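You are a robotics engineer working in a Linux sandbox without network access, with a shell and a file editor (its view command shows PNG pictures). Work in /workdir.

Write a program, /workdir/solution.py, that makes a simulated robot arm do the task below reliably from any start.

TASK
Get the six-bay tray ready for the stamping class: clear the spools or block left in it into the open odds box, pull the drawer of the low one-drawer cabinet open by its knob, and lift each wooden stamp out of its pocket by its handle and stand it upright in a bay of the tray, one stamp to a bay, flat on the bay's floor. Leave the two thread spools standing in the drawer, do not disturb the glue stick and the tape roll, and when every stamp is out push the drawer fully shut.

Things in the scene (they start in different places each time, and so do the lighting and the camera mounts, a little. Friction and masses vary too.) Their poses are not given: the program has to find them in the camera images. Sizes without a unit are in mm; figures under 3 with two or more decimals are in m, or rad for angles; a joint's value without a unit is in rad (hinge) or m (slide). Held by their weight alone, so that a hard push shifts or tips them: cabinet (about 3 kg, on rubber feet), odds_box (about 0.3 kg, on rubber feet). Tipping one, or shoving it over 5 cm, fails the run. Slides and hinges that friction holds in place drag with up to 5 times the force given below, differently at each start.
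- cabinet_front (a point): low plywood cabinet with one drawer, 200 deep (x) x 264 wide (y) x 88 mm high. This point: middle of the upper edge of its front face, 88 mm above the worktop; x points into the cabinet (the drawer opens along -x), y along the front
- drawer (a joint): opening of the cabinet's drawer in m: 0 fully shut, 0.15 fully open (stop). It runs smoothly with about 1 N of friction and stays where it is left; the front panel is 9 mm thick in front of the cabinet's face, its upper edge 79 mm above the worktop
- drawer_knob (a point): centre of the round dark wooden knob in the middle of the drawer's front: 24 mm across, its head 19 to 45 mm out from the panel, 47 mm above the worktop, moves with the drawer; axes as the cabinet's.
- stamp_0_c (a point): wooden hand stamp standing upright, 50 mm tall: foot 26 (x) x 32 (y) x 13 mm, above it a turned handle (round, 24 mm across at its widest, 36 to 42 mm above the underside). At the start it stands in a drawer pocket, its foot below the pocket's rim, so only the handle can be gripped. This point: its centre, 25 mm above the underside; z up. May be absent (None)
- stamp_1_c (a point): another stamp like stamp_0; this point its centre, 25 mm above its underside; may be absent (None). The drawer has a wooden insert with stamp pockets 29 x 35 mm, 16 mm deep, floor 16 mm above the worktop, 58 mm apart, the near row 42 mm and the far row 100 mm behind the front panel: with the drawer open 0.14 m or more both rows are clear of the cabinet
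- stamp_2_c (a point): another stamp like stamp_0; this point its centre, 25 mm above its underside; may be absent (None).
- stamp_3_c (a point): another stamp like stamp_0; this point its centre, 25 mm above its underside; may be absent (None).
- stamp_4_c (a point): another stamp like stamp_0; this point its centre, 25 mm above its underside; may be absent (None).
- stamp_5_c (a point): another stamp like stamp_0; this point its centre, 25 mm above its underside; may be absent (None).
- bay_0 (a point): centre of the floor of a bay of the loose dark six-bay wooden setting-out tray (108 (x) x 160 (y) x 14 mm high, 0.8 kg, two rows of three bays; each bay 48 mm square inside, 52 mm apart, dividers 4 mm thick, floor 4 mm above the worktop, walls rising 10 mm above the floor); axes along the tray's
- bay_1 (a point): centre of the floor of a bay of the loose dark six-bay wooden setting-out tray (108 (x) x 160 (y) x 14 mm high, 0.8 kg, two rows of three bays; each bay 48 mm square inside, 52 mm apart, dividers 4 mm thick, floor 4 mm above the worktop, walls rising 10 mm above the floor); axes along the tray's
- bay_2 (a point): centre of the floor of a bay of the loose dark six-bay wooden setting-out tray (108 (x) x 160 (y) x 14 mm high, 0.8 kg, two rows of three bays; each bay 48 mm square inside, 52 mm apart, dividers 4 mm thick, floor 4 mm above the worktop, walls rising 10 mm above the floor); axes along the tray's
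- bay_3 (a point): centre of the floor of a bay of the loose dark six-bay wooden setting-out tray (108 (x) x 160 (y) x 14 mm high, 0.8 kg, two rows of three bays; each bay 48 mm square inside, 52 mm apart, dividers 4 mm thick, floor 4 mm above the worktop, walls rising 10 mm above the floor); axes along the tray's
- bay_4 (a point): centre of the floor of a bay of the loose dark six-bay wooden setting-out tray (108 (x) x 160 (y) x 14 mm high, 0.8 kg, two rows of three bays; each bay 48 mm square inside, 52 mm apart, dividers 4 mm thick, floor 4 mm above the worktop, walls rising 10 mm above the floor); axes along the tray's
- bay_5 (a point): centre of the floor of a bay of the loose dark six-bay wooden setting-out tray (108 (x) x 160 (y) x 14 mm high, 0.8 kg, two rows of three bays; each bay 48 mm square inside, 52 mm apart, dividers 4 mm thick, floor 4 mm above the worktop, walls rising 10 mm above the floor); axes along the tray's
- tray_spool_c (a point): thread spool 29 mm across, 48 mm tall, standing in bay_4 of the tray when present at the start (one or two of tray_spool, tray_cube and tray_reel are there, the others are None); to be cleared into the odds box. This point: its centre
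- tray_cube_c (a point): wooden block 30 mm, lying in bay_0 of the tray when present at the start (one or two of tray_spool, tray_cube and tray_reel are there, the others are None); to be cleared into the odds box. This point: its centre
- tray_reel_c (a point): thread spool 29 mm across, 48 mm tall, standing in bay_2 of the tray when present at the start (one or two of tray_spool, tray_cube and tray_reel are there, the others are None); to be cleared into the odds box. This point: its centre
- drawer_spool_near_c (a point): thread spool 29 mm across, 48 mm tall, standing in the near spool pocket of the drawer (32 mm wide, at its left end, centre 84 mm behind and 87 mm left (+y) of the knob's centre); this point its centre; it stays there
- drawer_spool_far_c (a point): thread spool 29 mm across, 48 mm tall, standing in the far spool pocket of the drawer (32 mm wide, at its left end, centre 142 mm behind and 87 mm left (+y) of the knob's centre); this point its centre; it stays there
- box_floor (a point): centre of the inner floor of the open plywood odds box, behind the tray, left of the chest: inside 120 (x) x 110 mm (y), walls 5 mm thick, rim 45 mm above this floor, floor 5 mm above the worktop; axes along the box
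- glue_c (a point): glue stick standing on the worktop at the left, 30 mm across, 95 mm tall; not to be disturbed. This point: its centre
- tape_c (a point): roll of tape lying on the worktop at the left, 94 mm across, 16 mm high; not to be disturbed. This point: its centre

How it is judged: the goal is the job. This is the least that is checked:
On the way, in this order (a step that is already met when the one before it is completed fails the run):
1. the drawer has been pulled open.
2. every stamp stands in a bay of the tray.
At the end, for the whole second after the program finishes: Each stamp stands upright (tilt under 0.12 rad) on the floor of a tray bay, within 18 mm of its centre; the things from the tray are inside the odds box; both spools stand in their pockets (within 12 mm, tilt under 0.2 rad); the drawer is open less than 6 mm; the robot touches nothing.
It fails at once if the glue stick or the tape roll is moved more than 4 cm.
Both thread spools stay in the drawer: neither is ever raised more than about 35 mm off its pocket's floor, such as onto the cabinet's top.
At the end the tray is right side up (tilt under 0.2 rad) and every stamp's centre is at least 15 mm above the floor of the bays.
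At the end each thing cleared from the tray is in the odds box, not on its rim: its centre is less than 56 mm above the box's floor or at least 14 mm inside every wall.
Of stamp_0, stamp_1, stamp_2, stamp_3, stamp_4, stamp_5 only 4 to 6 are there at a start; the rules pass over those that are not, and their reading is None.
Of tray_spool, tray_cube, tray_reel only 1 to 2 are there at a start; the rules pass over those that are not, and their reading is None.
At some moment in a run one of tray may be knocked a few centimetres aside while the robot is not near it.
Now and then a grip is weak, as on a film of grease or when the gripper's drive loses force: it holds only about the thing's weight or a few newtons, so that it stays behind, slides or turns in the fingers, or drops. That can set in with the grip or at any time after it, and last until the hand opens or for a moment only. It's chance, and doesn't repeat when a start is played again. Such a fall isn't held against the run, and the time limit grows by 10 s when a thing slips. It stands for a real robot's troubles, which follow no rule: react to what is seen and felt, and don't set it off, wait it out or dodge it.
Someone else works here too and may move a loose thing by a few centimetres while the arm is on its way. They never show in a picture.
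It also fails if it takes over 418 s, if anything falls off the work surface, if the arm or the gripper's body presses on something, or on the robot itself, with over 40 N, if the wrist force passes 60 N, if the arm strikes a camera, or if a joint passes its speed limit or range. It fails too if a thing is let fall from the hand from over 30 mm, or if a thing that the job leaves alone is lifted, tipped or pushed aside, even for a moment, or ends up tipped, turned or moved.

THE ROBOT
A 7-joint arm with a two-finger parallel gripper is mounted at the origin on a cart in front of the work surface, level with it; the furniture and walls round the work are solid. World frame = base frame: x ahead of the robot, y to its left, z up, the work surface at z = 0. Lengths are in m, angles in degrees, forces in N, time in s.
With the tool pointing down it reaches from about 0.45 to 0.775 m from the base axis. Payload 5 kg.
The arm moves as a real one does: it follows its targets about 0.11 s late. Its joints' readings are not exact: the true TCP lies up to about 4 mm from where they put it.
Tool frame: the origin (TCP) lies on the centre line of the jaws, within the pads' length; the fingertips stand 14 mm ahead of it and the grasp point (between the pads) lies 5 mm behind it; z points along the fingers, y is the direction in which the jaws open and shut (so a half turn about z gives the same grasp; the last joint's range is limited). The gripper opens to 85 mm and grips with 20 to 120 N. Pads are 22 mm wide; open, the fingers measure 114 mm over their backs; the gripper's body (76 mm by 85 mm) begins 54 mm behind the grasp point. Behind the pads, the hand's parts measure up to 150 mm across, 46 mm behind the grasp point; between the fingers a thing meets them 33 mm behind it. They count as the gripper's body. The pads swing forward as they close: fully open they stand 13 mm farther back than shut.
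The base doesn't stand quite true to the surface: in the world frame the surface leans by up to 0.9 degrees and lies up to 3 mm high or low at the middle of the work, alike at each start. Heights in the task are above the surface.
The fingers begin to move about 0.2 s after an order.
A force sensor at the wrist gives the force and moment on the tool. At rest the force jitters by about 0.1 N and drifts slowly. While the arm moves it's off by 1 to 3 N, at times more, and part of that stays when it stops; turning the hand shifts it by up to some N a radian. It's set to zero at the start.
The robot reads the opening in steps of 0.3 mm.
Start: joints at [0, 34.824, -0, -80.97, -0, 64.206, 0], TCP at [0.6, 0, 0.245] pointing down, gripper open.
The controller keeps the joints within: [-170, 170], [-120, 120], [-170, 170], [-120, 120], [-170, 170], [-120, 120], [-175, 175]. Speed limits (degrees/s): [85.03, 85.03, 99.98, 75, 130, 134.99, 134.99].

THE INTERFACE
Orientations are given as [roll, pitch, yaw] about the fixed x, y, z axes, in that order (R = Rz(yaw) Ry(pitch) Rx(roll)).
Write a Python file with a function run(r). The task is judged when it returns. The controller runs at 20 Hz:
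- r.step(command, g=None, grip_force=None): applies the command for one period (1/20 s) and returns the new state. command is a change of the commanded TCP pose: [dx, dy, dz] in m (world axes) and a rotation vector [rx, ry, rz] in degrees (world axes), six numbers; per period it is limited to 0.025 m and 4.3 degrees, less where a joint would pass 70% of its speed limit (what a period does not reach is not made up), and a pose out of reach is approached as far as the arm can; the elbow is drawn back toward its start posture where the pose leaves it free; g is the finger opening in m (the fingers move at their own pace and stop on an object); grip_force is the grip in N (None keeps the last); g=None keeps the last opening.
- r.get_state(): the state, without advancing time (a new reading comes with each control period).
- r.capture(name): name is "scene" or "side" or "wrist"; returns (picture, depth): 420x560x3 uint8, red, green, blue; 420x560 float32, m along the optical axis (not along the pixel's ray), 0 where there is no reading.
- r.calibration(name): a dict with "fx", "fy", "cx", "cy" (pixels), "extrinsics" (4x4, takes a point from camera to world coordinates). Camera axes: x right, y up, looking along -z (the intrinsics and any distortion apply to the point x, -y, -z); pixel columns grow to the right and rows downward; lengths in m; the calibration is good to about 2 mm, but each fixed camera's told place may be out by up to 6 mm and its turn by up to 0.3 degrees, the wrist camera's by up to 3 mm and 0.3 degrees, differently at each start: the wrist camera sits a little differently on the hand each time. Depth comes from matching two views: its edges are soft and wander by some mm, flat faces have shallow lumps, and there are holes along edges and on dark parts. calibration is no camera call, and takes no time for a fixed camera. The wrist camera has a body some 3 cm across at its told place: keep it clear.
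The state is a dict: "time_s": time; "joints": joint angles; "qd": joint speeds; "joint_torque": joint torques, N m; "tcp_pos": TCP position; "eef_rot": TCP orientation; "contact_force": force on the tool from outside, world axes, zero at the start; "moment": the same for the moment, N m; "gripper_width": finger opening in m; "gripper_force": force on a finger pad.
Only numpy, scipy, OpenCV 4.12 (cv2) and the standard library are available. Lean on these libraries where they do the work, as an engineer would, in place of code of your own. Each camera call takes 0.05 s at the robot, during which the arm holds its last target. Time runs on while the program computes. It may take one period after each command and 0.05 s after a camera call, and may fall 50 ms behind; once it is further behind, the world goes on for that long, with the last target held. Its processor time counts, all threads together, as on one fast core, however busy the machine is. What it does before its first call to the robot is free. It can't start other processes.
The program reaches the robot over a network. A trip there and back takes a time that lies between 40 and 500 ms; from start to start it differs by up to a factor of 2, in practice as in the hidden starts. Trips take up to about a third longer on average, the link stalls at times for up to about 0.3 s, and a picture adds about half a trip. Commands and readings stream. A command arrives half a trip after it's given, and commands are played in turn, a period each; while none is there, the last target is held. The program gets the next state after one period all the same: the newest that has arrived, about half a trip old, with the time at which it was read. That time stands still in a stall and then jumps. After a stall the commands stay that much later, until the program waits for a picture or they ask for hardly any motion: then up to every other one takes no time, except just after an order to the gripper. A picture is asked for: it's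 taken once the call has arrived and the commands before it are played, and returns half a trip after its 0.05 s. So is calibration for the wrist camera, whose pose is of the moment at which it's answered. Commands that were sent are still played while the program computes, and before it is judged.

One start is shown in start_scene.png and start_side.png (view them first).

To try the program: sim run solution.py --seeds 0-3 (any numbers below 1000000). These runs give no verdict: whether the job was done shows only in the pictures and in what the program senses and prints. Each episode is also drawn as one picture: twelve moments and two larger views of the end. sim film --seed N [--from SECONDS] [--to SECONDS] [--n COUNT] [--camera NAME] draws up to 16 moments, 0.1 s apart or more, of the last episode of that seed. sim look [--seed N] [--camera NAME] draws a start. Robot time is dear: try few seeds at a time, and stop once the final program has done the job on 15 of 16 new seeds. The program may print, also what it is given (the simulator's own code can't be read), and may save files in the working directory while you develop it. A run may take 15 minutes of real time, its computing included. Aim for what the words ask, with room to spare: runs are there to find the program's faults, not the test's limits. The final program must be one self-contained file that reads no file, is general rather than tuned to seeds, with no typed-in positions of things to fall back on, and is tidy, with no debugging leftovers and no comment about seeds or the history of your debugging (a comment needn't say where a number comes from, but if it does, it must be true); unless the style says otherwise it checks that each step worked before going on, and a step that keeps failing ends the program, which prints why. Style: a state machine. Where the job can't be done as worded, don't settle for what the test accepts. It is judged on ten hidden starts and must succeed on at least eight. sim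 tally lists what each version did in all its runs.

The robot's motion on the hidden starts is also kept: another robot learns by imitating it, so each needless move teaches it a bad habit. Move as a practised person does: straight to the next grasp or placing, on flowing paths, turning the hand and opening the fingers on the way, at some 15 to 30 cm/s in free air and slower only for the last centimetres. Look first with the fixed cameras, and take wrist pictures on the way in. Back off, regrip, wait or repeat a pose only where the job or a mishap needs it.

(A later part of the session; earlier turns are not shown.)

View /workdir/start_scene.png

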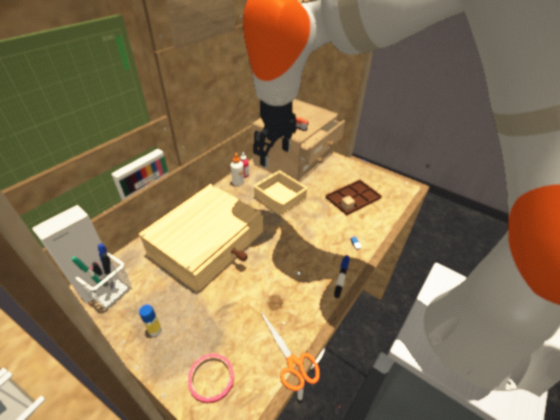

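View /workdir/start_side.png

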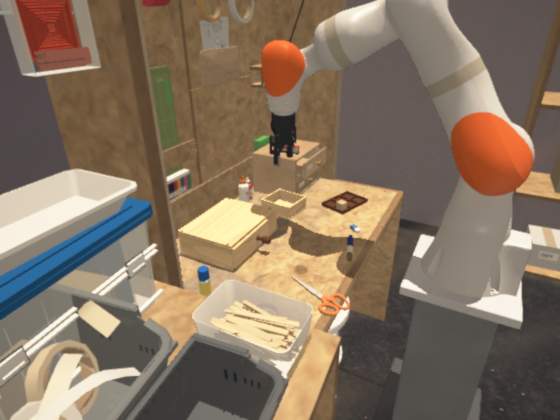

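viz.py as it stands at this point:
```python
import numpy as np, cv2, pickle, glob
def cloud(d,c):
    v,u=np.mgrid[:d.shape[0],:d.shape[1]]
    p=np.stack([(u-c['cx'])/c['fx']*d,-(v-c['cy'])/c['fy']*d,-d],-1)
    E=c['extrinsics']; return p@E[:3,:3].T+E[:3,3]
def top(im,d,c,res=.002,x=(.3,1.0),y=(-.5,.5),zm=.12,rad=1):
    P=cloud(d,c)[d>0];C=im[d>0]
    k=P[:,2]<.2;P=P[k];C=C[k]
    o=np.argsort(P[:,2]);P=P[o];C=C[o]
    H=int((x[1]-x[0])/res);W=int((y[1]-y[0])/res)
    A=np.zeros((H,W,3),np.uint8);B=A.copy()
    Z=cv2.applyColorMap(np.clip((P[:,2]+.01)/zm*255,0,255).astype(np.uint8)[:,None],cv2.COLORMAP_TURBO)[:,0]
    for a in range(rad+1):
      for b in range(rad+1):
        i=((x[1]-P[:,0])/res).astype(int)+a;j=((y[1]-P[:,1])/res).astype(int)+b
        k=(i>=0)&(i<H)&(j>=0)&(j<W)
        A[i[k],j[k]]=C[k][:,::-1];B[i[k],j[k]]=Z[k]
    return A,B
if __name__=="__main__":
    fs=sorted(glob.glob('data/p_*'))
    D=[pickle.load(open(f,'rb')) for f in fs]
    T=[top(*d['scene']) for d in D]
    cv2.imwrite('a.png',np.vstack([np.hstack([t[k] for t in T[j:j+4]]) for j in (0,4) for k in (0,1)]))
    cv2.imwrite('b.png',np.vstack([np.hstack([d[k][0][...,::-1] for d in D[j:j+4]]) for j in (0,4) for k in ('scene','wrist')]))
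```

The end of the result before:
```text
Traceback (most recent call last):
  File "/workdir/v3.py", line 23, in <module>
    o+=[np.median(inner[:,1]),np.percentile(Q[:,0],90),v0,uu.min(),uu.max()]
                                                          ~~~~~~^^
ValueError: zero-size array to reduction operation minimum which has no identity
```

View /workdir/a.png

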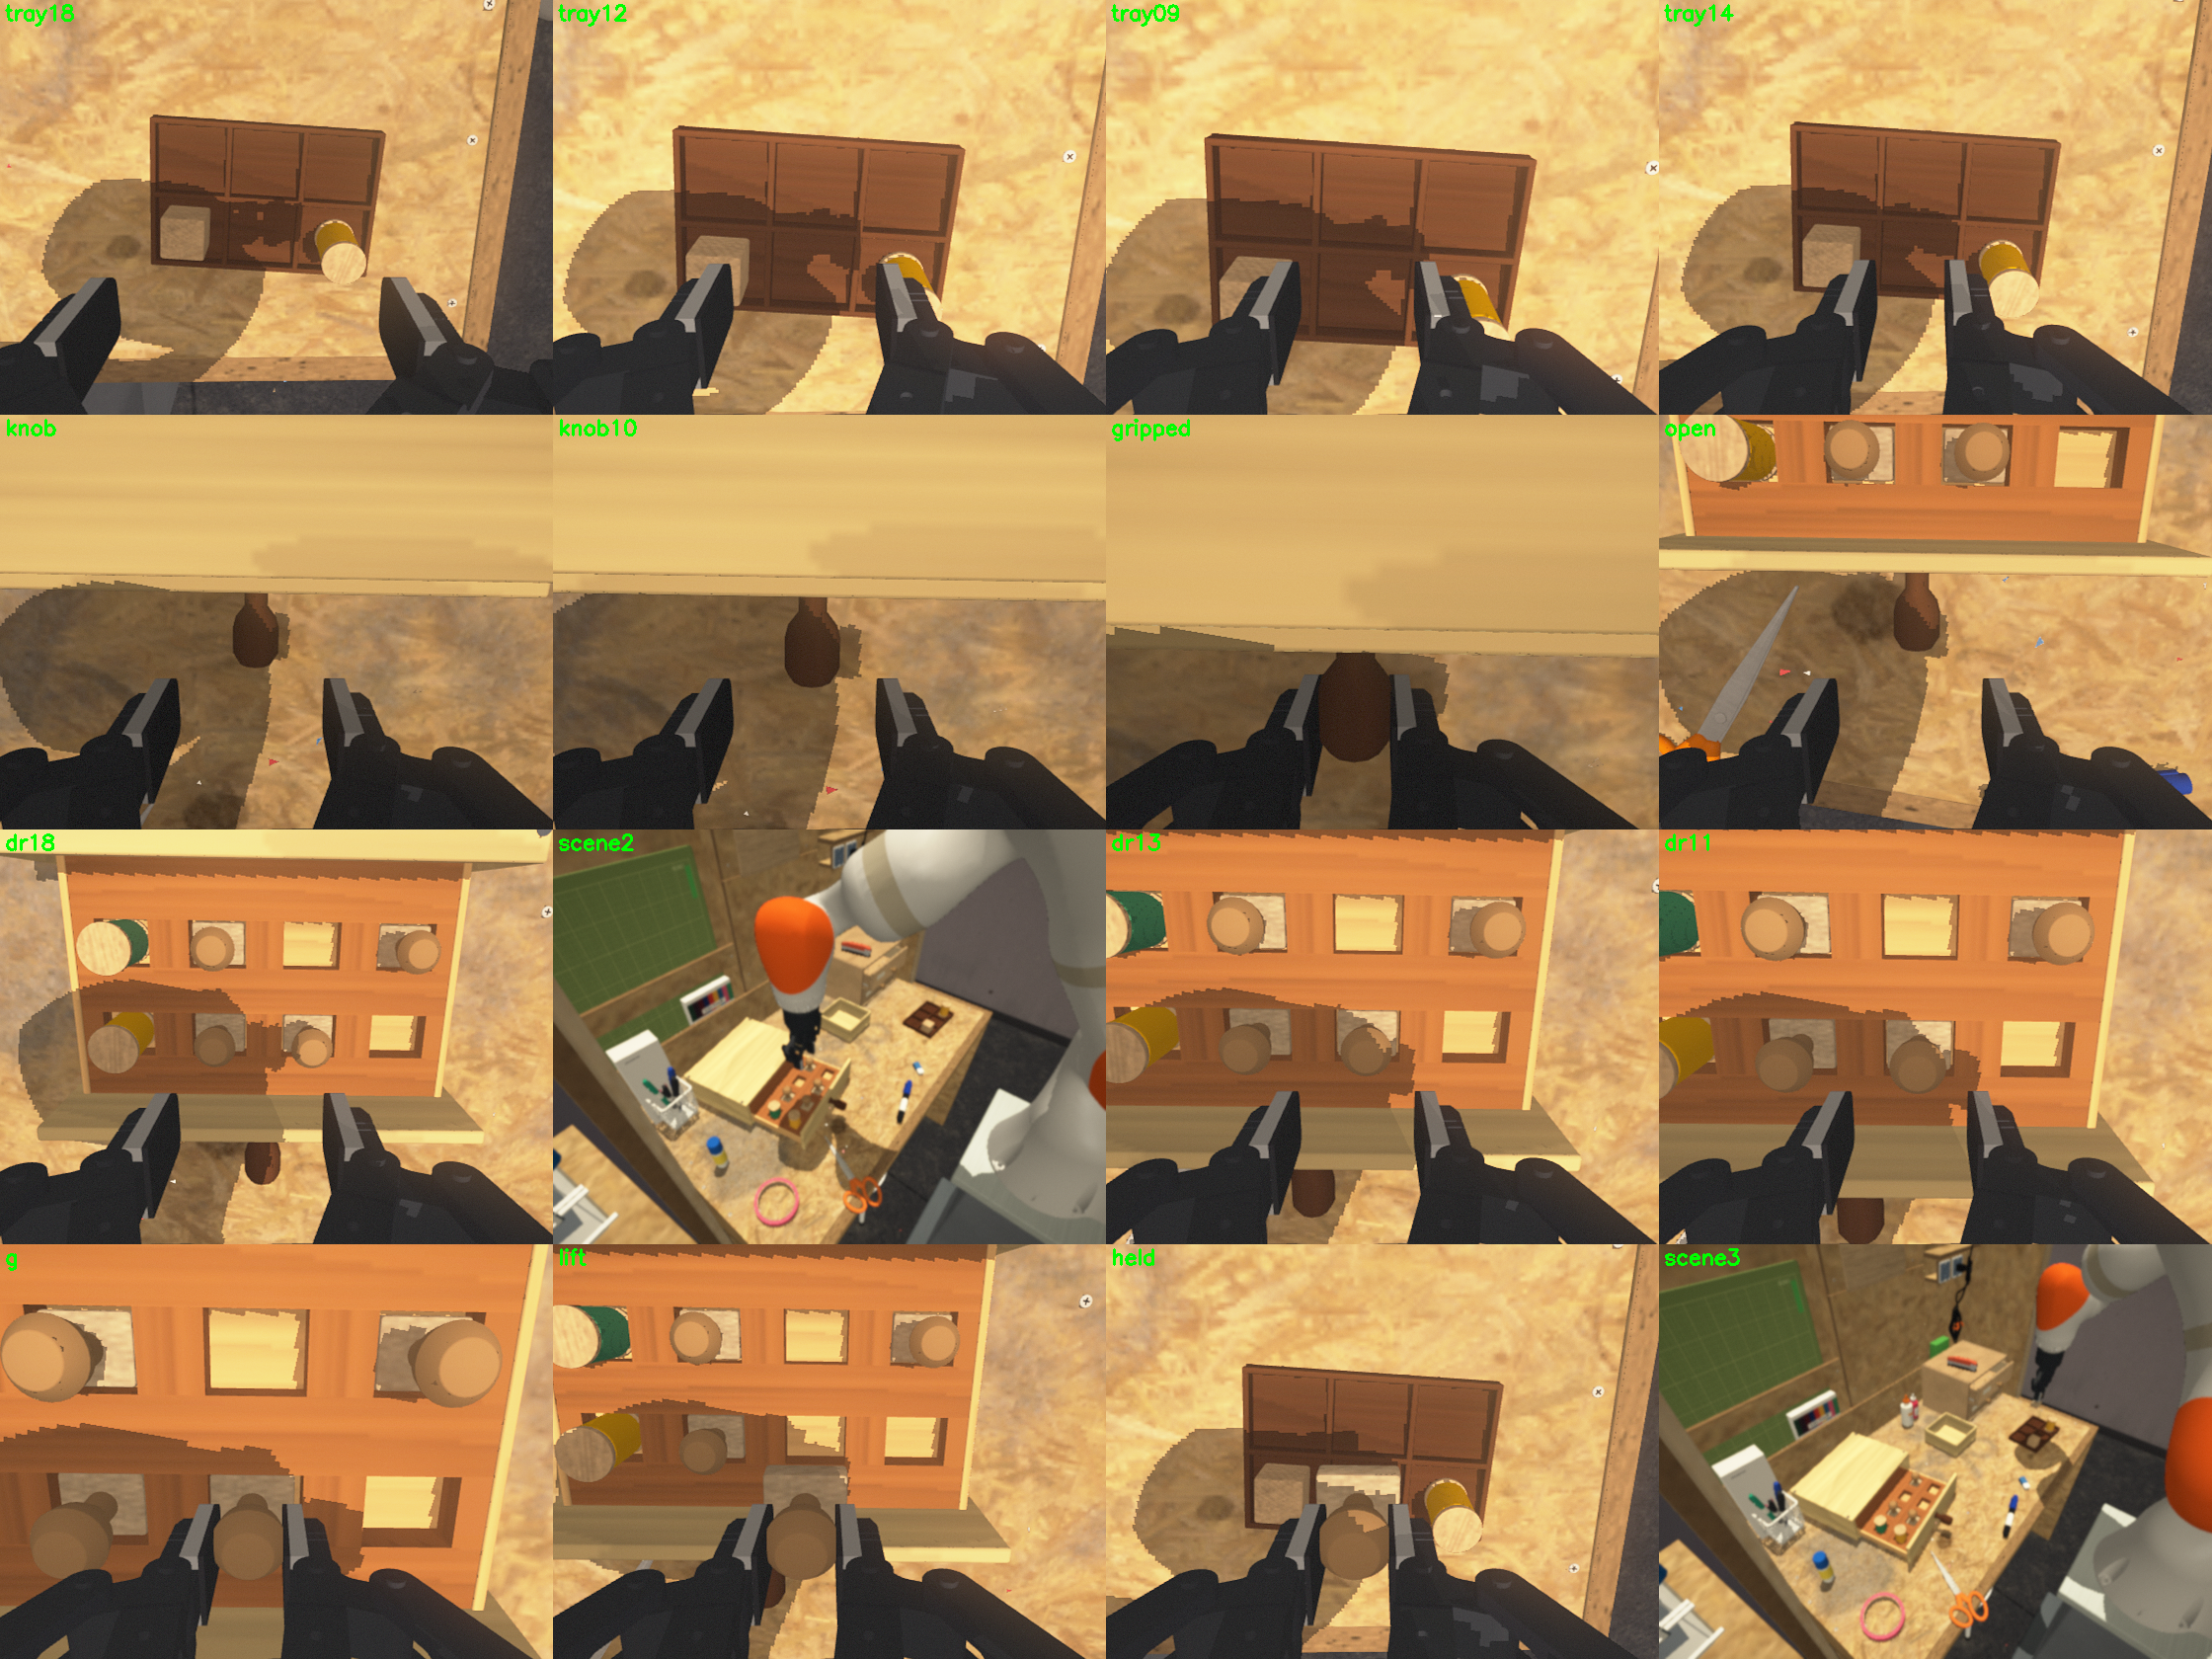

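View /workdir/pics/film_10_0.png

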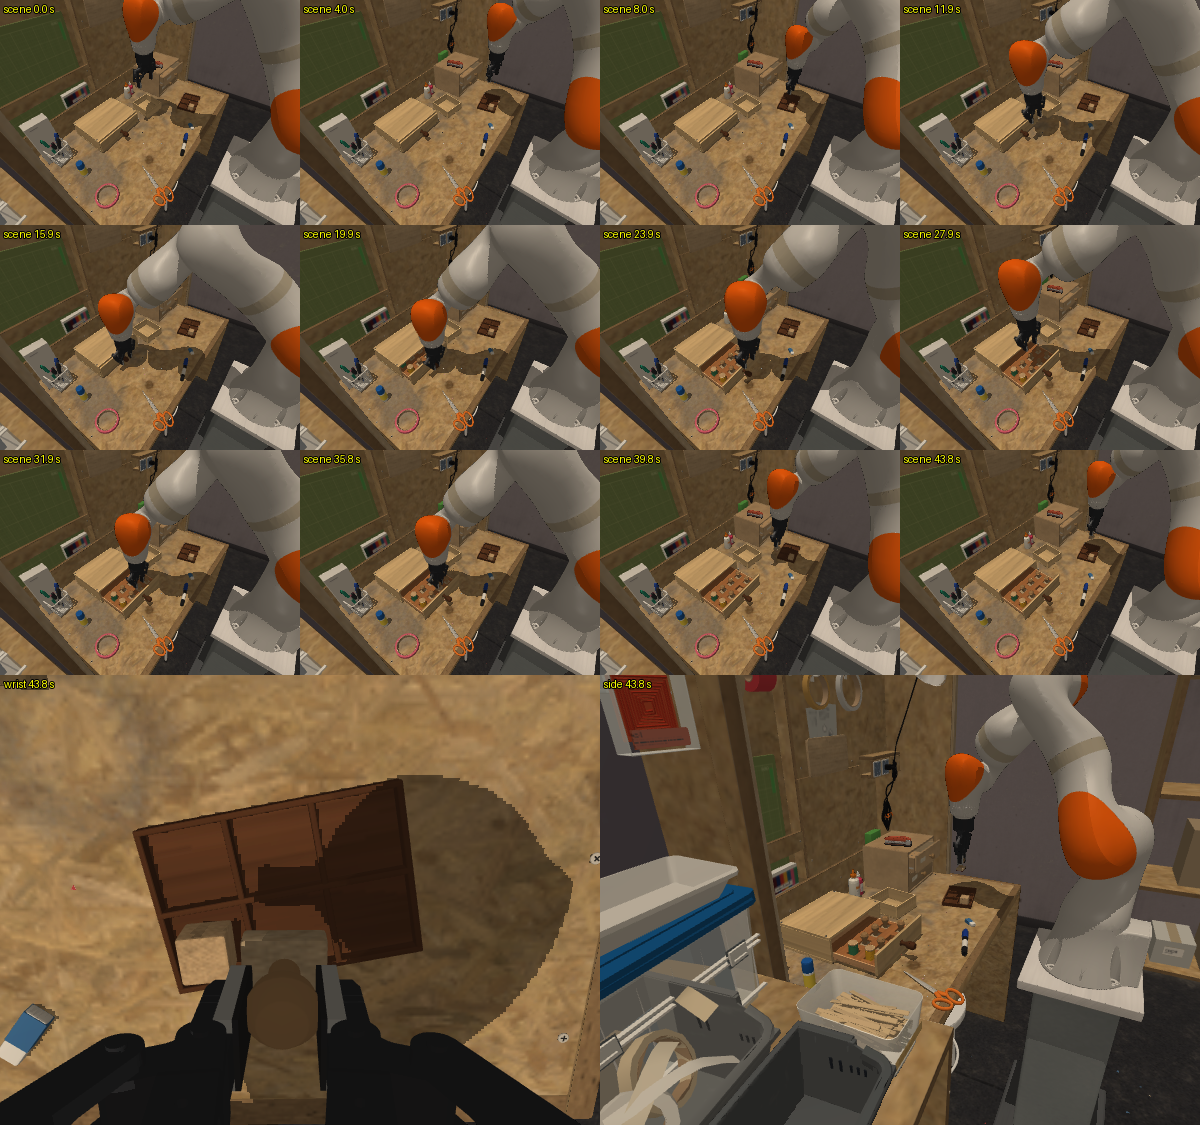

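```bash
cd /workdir; sed -i 's/^    dark=.*/    dark=cv2.morphologyEx((im[...,0].astype(int)-im[...,2]<np.maximum(14,.2*im[...,0])).astype(np.uint8),cv2.MORPH_OPEN,np.ones((3,3)))>0/' v3.py; python3 v3.py; python3 -c "
from viz import *
D=[pickle.load(open(f,'rb'))['wrist'][0][265:365,:,::-1] for f in sorted(glob.glob('data/p_*'))]
cv2.imwrite('b.png',cv2.resize(np.vstack([np.hstack([np.hstack([d[:,60:145],d[:,370:455]]) for d in D[j:j+2]]) for j in (2,6)]),None,fx=4,fy=4,interpolation=0))"
```

View /workdir/a.png

View /workdir/b.png

```text
[ 40.5    9.95 299.   418.   421.   -44.42   9.95 282.    89.   116.  ] [-0.19  0.6   0.86  0.78] [-0.01  0.77 -6.2   1.09]
[ 43.32   8.69 283.   395.   418.   -42.75   8.7  283.    99.   125.  ] [-0.12  0.4  -2.12  0.78] [ 0.03  0.85 -6.23  1.09]
[ 42.93  11.45 278.   395.   420.   -42.55  11.51 278.    96.   120.  ] [-0.18  0.69  0.93  0.78] [ 0.05  0.46 -1.78  1.09]
[ 44.06   9.55 282.   397.   422.   -41.6    9.41 284.    98.   125.  ] [-0.15  0.8   0.47  0.78] [-0.31  0.89  2.3   1.1 ]
[ 43.39  12.98 270.   401.   420.   -41.96  13.17 269.   100.   123.  ] [-0.11  0.52 -1.45  0.78] [-0.18  0.51  3.21  1.09]
[ 42.97  11.21 272.   401.   416.   -43.06  10.88 273.    99.   121.  ] [-0.2   0.61 -5.8   0.79] [-0.31  0.57 -0.67  1.09]
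[ 43.81  11.07 280.   399.   423.   -41.84  10.93 281.    97.   123.  ] [-0.18  0.62  1.21  0.79] [0.01 0.63 5.34 1.09]
[ 41.84  11.47 278.   392.   416.   -43.43  11.03 279.    93.   119.  ] [-0.3   0.49  1.21  0.78] [-0.36  0.75  1.13  1.08]
start [-0.18  0.6   0.88  0.78]
tray18 [-0.27  0.65 -0.03  0.76]
tray12 [-0.26  0.62 -0.24  0.72]
tray09 [-0.29  0.59 -0.42  0.68]
knob [-0.12  0.63  1.11  0.67]
open [-0.16  0.69  0.58  0.69]
dr18 [-0.15  0.66  1.03  0.72]
[  72.99    6.02 -128.61]
start [-0.15  0.8   0.48  0.77]
tray18 [-0.23  0.8   0.58  0.75]
tray12 [-0.26  0.76  0.41  0.69]
tray09 [-0.28  0.76  0.42  0.67]
knob [-0.13  0.84  0.15  0.68]
open [-0.13  0.88 -0.13  0.68]
dr18 [-0.14  0.85  0.09  0.72]
[  72.98    6.02 -128.62]
31.67 [ 0.04  0.02 27.27] [0.43 0.19 0.44] 39.9 0.0
31.72 [ 0.01 -0.01 26.6 ] [-0.26  0.57 -0.02] 39.9 0.0
31.77 [-0.   -0.01 25.68] [0.16 0.73 0.12] 39.9 0.0
31.81 [-0.02 -0.03 24.85] [0.32 0.11 0.5 ] 39.9 0.0
31.82 [-0.05  0.01 25.86] [0.7  0.3  0.44] 39.9 0.0
31.82 [-0.05  0.01 26.88] [0.7  0.3  0.44] 39.9 0.0
31.82 [-0.05  0.01 27.24] [0.7  0.3  0.44] 39.9 0.0
32.02 [-0.03 -0.   12.27] [-0.2   0.32  0.21] 39.9 0.0
32.08 [-0.14 -0.04  9.53] [ 0.07  0.32 -1.15] 39.9 0.0
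32.1 [-0.16 -0.07  8.75] [-0.11  0.08 -1.1 ] 39.9 0.0
32.17 [-0.14 -0.    7.82] [-0.17  0.02  0.64] 39.9 0.0
32.22 [-0.01  0.02  7.18] [0.22 0.04 1.1 ] 39.9 0.0
32.26 [0.03 0.02 5.88] [0.34 0.19 0.11] 39.9 0.0
33.07 [-0.03  0.02  0.01] [0.1  0.08 0.03] 39.9 0.0
33.11 [-0.05  0.03 -0.01] [-0.01  0.06  0.11] 39.9 0.0
33.17 [-0.03 -0.08 -0.02] [0.14 0.01 0.05] 39.9 0.0
33.22 [-0.03 -0.01 -0.  ] [0.11 0.09 0.16] 39.9 0.0
33.26 [-0.03 -0.03 -0.01] [0.09 0.03 0.04] 39.9 0.0
33.32 [-0.03 -0.02 -0.02] [ 0.06 -0.07  0.12] 39.9 0.0
33.37 [-0.04  0.   -0.03] [ 0.05 -0.02  0.09] 39.9 0.0
33.41 [-0.04 -0.03 -0.02] [ 0.18  0.04 -0.07] 39.9 0.0
33.47 [-0.01 -0.02  0.  ] [-0.   -0.04  0.16] 39.9 0.0
33.52 [-0.05  0.01 -0.04] [ 0.13  0.12 -0.06] 35.3 0.0
33.56 [-0.    0.02 -0.01] [ 0.15 -0.03  0.04] 30.4 0.0
33.61 [-0.02 -0.01 -0.01] [-0.34  0.21  3.68] 23.0 15.1
33.64 [ 0.01 -0.01  0.06] [-1.   -0.13  5.33] 21.8 38.9
33.69 [0.04 0.02 0.12] [-1.1  -0.    4.69] 21.5 38.9
33.76 [-0.01  0.01  0.1 ] [-1.03 -0.05  4.73] 21.5 38.9
33.82 [ 0.02 -0.01  0.07] [-0.94 -0.13  4.69] 21.5 38.9
33.88 [-0.02  0.    0.07] [-0.98 -0.14  4.59] 21.5 38.9
33.92 [ 0.   -0.05  0.07] [-1.04 -0.2   4.71] 21.5 38.9
33.98 [ 0.01 -0.02  0.1 ] [-0.98 -0.16  4.6 ] 21.5 38.9
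34.02 [0.02 0.06 0.1 ] [-1.09 -0.16  4.7 ] 21.5 38.9
34.07 [0.01 0.01 0.11] [-1.09 -0.12  4.6 ] 21.5 38.9
34.11 [-0.02  0.01  0.07] [-1.09  0.01  4.73] 21.5 38.9
34.14 [0.03 0.   0.13] [-0.98 -0.21  4.68] 21.5 38.9
34.23 [-0.02 -0.    0.08] [-0.94 -0.16  4.72] 21.5 38.9
34.27 [0.02 0.02 0.1 ] [-0.92 -0.07  4.73] 21.5 38.9
34.32 [-0.    0.01  0.08] [-1.   -0.15  4.59] 21.5 38.9
35.13 [-0.01  0.03 -0.19] [-0.93 -0.06  4.67] 21.5 38.9
35.17 [ 0.02 -0.04 -1.03] [-0.95 -0.16  4.71] 21.5 38.9
35.23 [ 0.01 -0.02 -2.37] [-0.95 -0.03  4.81] 21.5 38.9
35.28 [-0.02 -0.01 -4.22] [-1.07  0.01  4.69] 21.5 38.9
35.33 [ 0.01  0.   -6.42] [-1.03 -0.15  4.76] 21.5 38.9
35.37 [ 0.   0.  -9.1] [-0.97 -0.05  4.81] 21.5 38.9
35.42 [ -0.02   0.01 -12.1 ] [-0.86 -0.22  3.73] 21.5 38.9
35.46 [ -0.03   0.01 -15.37] [-0.32  0.03  0.73] 21.5 39.0
35.53 [ -0.06  -0.03 -18.25] [ 0.06 -0.21 -0.7 ] 21.5 39.1
35.58 [ -0.05   0.   -21.19] [ 0.43 -0.31 -0.95] 21.5 39.1
35.63 [ -0.09  -0.03 -23.48] [ 0.27  0.1  -1.08] 21.5 39.1
35.67 [ -0.08   0.   -26.06] [ 0.36 -0.02 -0.84] 21.5 39.1
35.71 [ -0.11  -0.04 -28.89] [-0.13  0.18 -0.99] 21.5 39.1
35.77 [ -0.08  -0.   -30.2 ] [ 0.4   0.04 -1.22] 21.5 39.1
35.83 [ -0.13   0.02 -30.62] [ 0.07  0.82 -0.89] 21.5 39.1
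35.88 [ -0.04  -0.03 -32.4 ] [-0.22  0.12 -0.78] 21.5 39.1
35.93 [ -0.03  -0.03 -32.93] [-0.22  0.2  -0.55] 21.5 39.1
35.97 [ -0.06  -0.05 -34.89] [ 0.08 -0.05 -0.45] 21.5 39.1
36.02 [ -0.04   0.   -35.21] [ 0.1  -0.34 -0.44] 21.5 39.1
36.08 [ -0.03  -0.05 -34.55] [ 0.17  0.41 -0.25] 21.5 39.1
36.12 [ -0.04   0.01 -34.25] [-0.24 -0.09 -0.58] 21.5 39.1
36.18 [ -0.03  -0.08 -32.92] [-0.55  0.12 -0.8 ] 21.5 39.1
36.22 [ -0.   -0.  -33.5] [-0.56 -0.57 -0.81] 21.5 39.1
36.27 [ -0.03  -0.   -31.59] [-0.23 -0.1  -0.33] 21.5 39.1
36.33 [ -0.02   0.01 -30.08] [ 0.34 -0.5  -0.72] 21.5 39.1
36.38 [ -0.03  -0.01 -28.33] [-0.18 -0.07 -0.48] 21.5 39.1
36.43 [ -0.01  -0.02 -25.5 ] [-0.1   0.01 -0.54] 21.5 39.1
36.47 [  0.     0.03 -24.55] [ 0.01 -0.07 -0.45] 21.5 39.1
36.52 [ -0.01   0.   -21.19] [ 1.11 -0.38 -0.39] 21.5 39.1
36.58 [ -0.02   0.01 -18.24] [ 0.33  0.31 -0.44] 21.5 39.1
36.62 [ -0.03   0.04 -14.99] [-0.13  0.09 -0.5 ] 21.5 39.1
36.67 [ -0.03   0.02 -11.73] [ 0.47 -0.12 -0.48] 21.5 39.1
36.73 [-0.    0.   -8.36] [-0.07  0.25 -0.32] 21.5 39.1
36.78 [ 0.01  0.   -5.87] [-0.05  0.35 -0.19] 21.5 39.1
36.83 [-0.   -0.01 -3.81] [ 0.04 -0.13  0.15] 21.5 39.1
36.88 [-0.    0.01 -2.42] [-0.24 -0.13  0.02] 21.5 39.1
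36.92 [ 0.01  0.02 -1.19] [ 0.31  0.33 -0.18] 21.5 39.1
37.71 [ 0.03  0.4  -0.02] [ 0.14  0.11 -0.54] 21.5 39.1
37.73 [ 0.18  1.53 -0.03] [ 0.07  0.11 -0.53] 21.5 39.1
37.82 [ 0.52  3.42 -0.02] [ 0.15  0.03 -0.53] 21.5 39.1
37.87 [ 0.93  6.01 -0.04] [ 0.06  0.06 -0.6 ] 21.5 39.1
37.92 [ 1.46  9.2  -0.03] [ 0.06  0.1  -0.53] 21.5 39.1
37.95 [ 2.08 13.14 -0.03] [ 0.18  0.1  -0.42] 21.5 39.1
38.0 [ 2.75 17.6  -0.08] [ 0.27  0.31 -0.51] 21.5 39.1
38.04 [ 3.61 22.59  0.01] [ 0.06  0.56 -0.41] 21.5 39.1
38.11 [ 4.3  27.3  -0.06] [ 0.11  0.51 -0.21] 21.5 39.1
38.15 [ 5.15 32.39 -0.04] [-0.05  0.84 -0.51] 21.5 39.1
38.2 [ 5.86 37.17 -0.04] [0.16 0.58 0.05] 21.5 39.1
38.27 [ 6.4  40.62 -0.06] [ 0.04  1.   -0.77] 21.5 39.1
38.3 [ 7.29 46.02 -0.03] [ 0.3   1.03 -0.59] 21.5 39.1
38.37 [ 7.68 48.57 -0.05] [ 0.01  0.1  -0.06] 21.5 39.1
38.4 [ 8.59 53.89 -0.04] [-0.05  0.07 -0.05] 21.5 39.1
```

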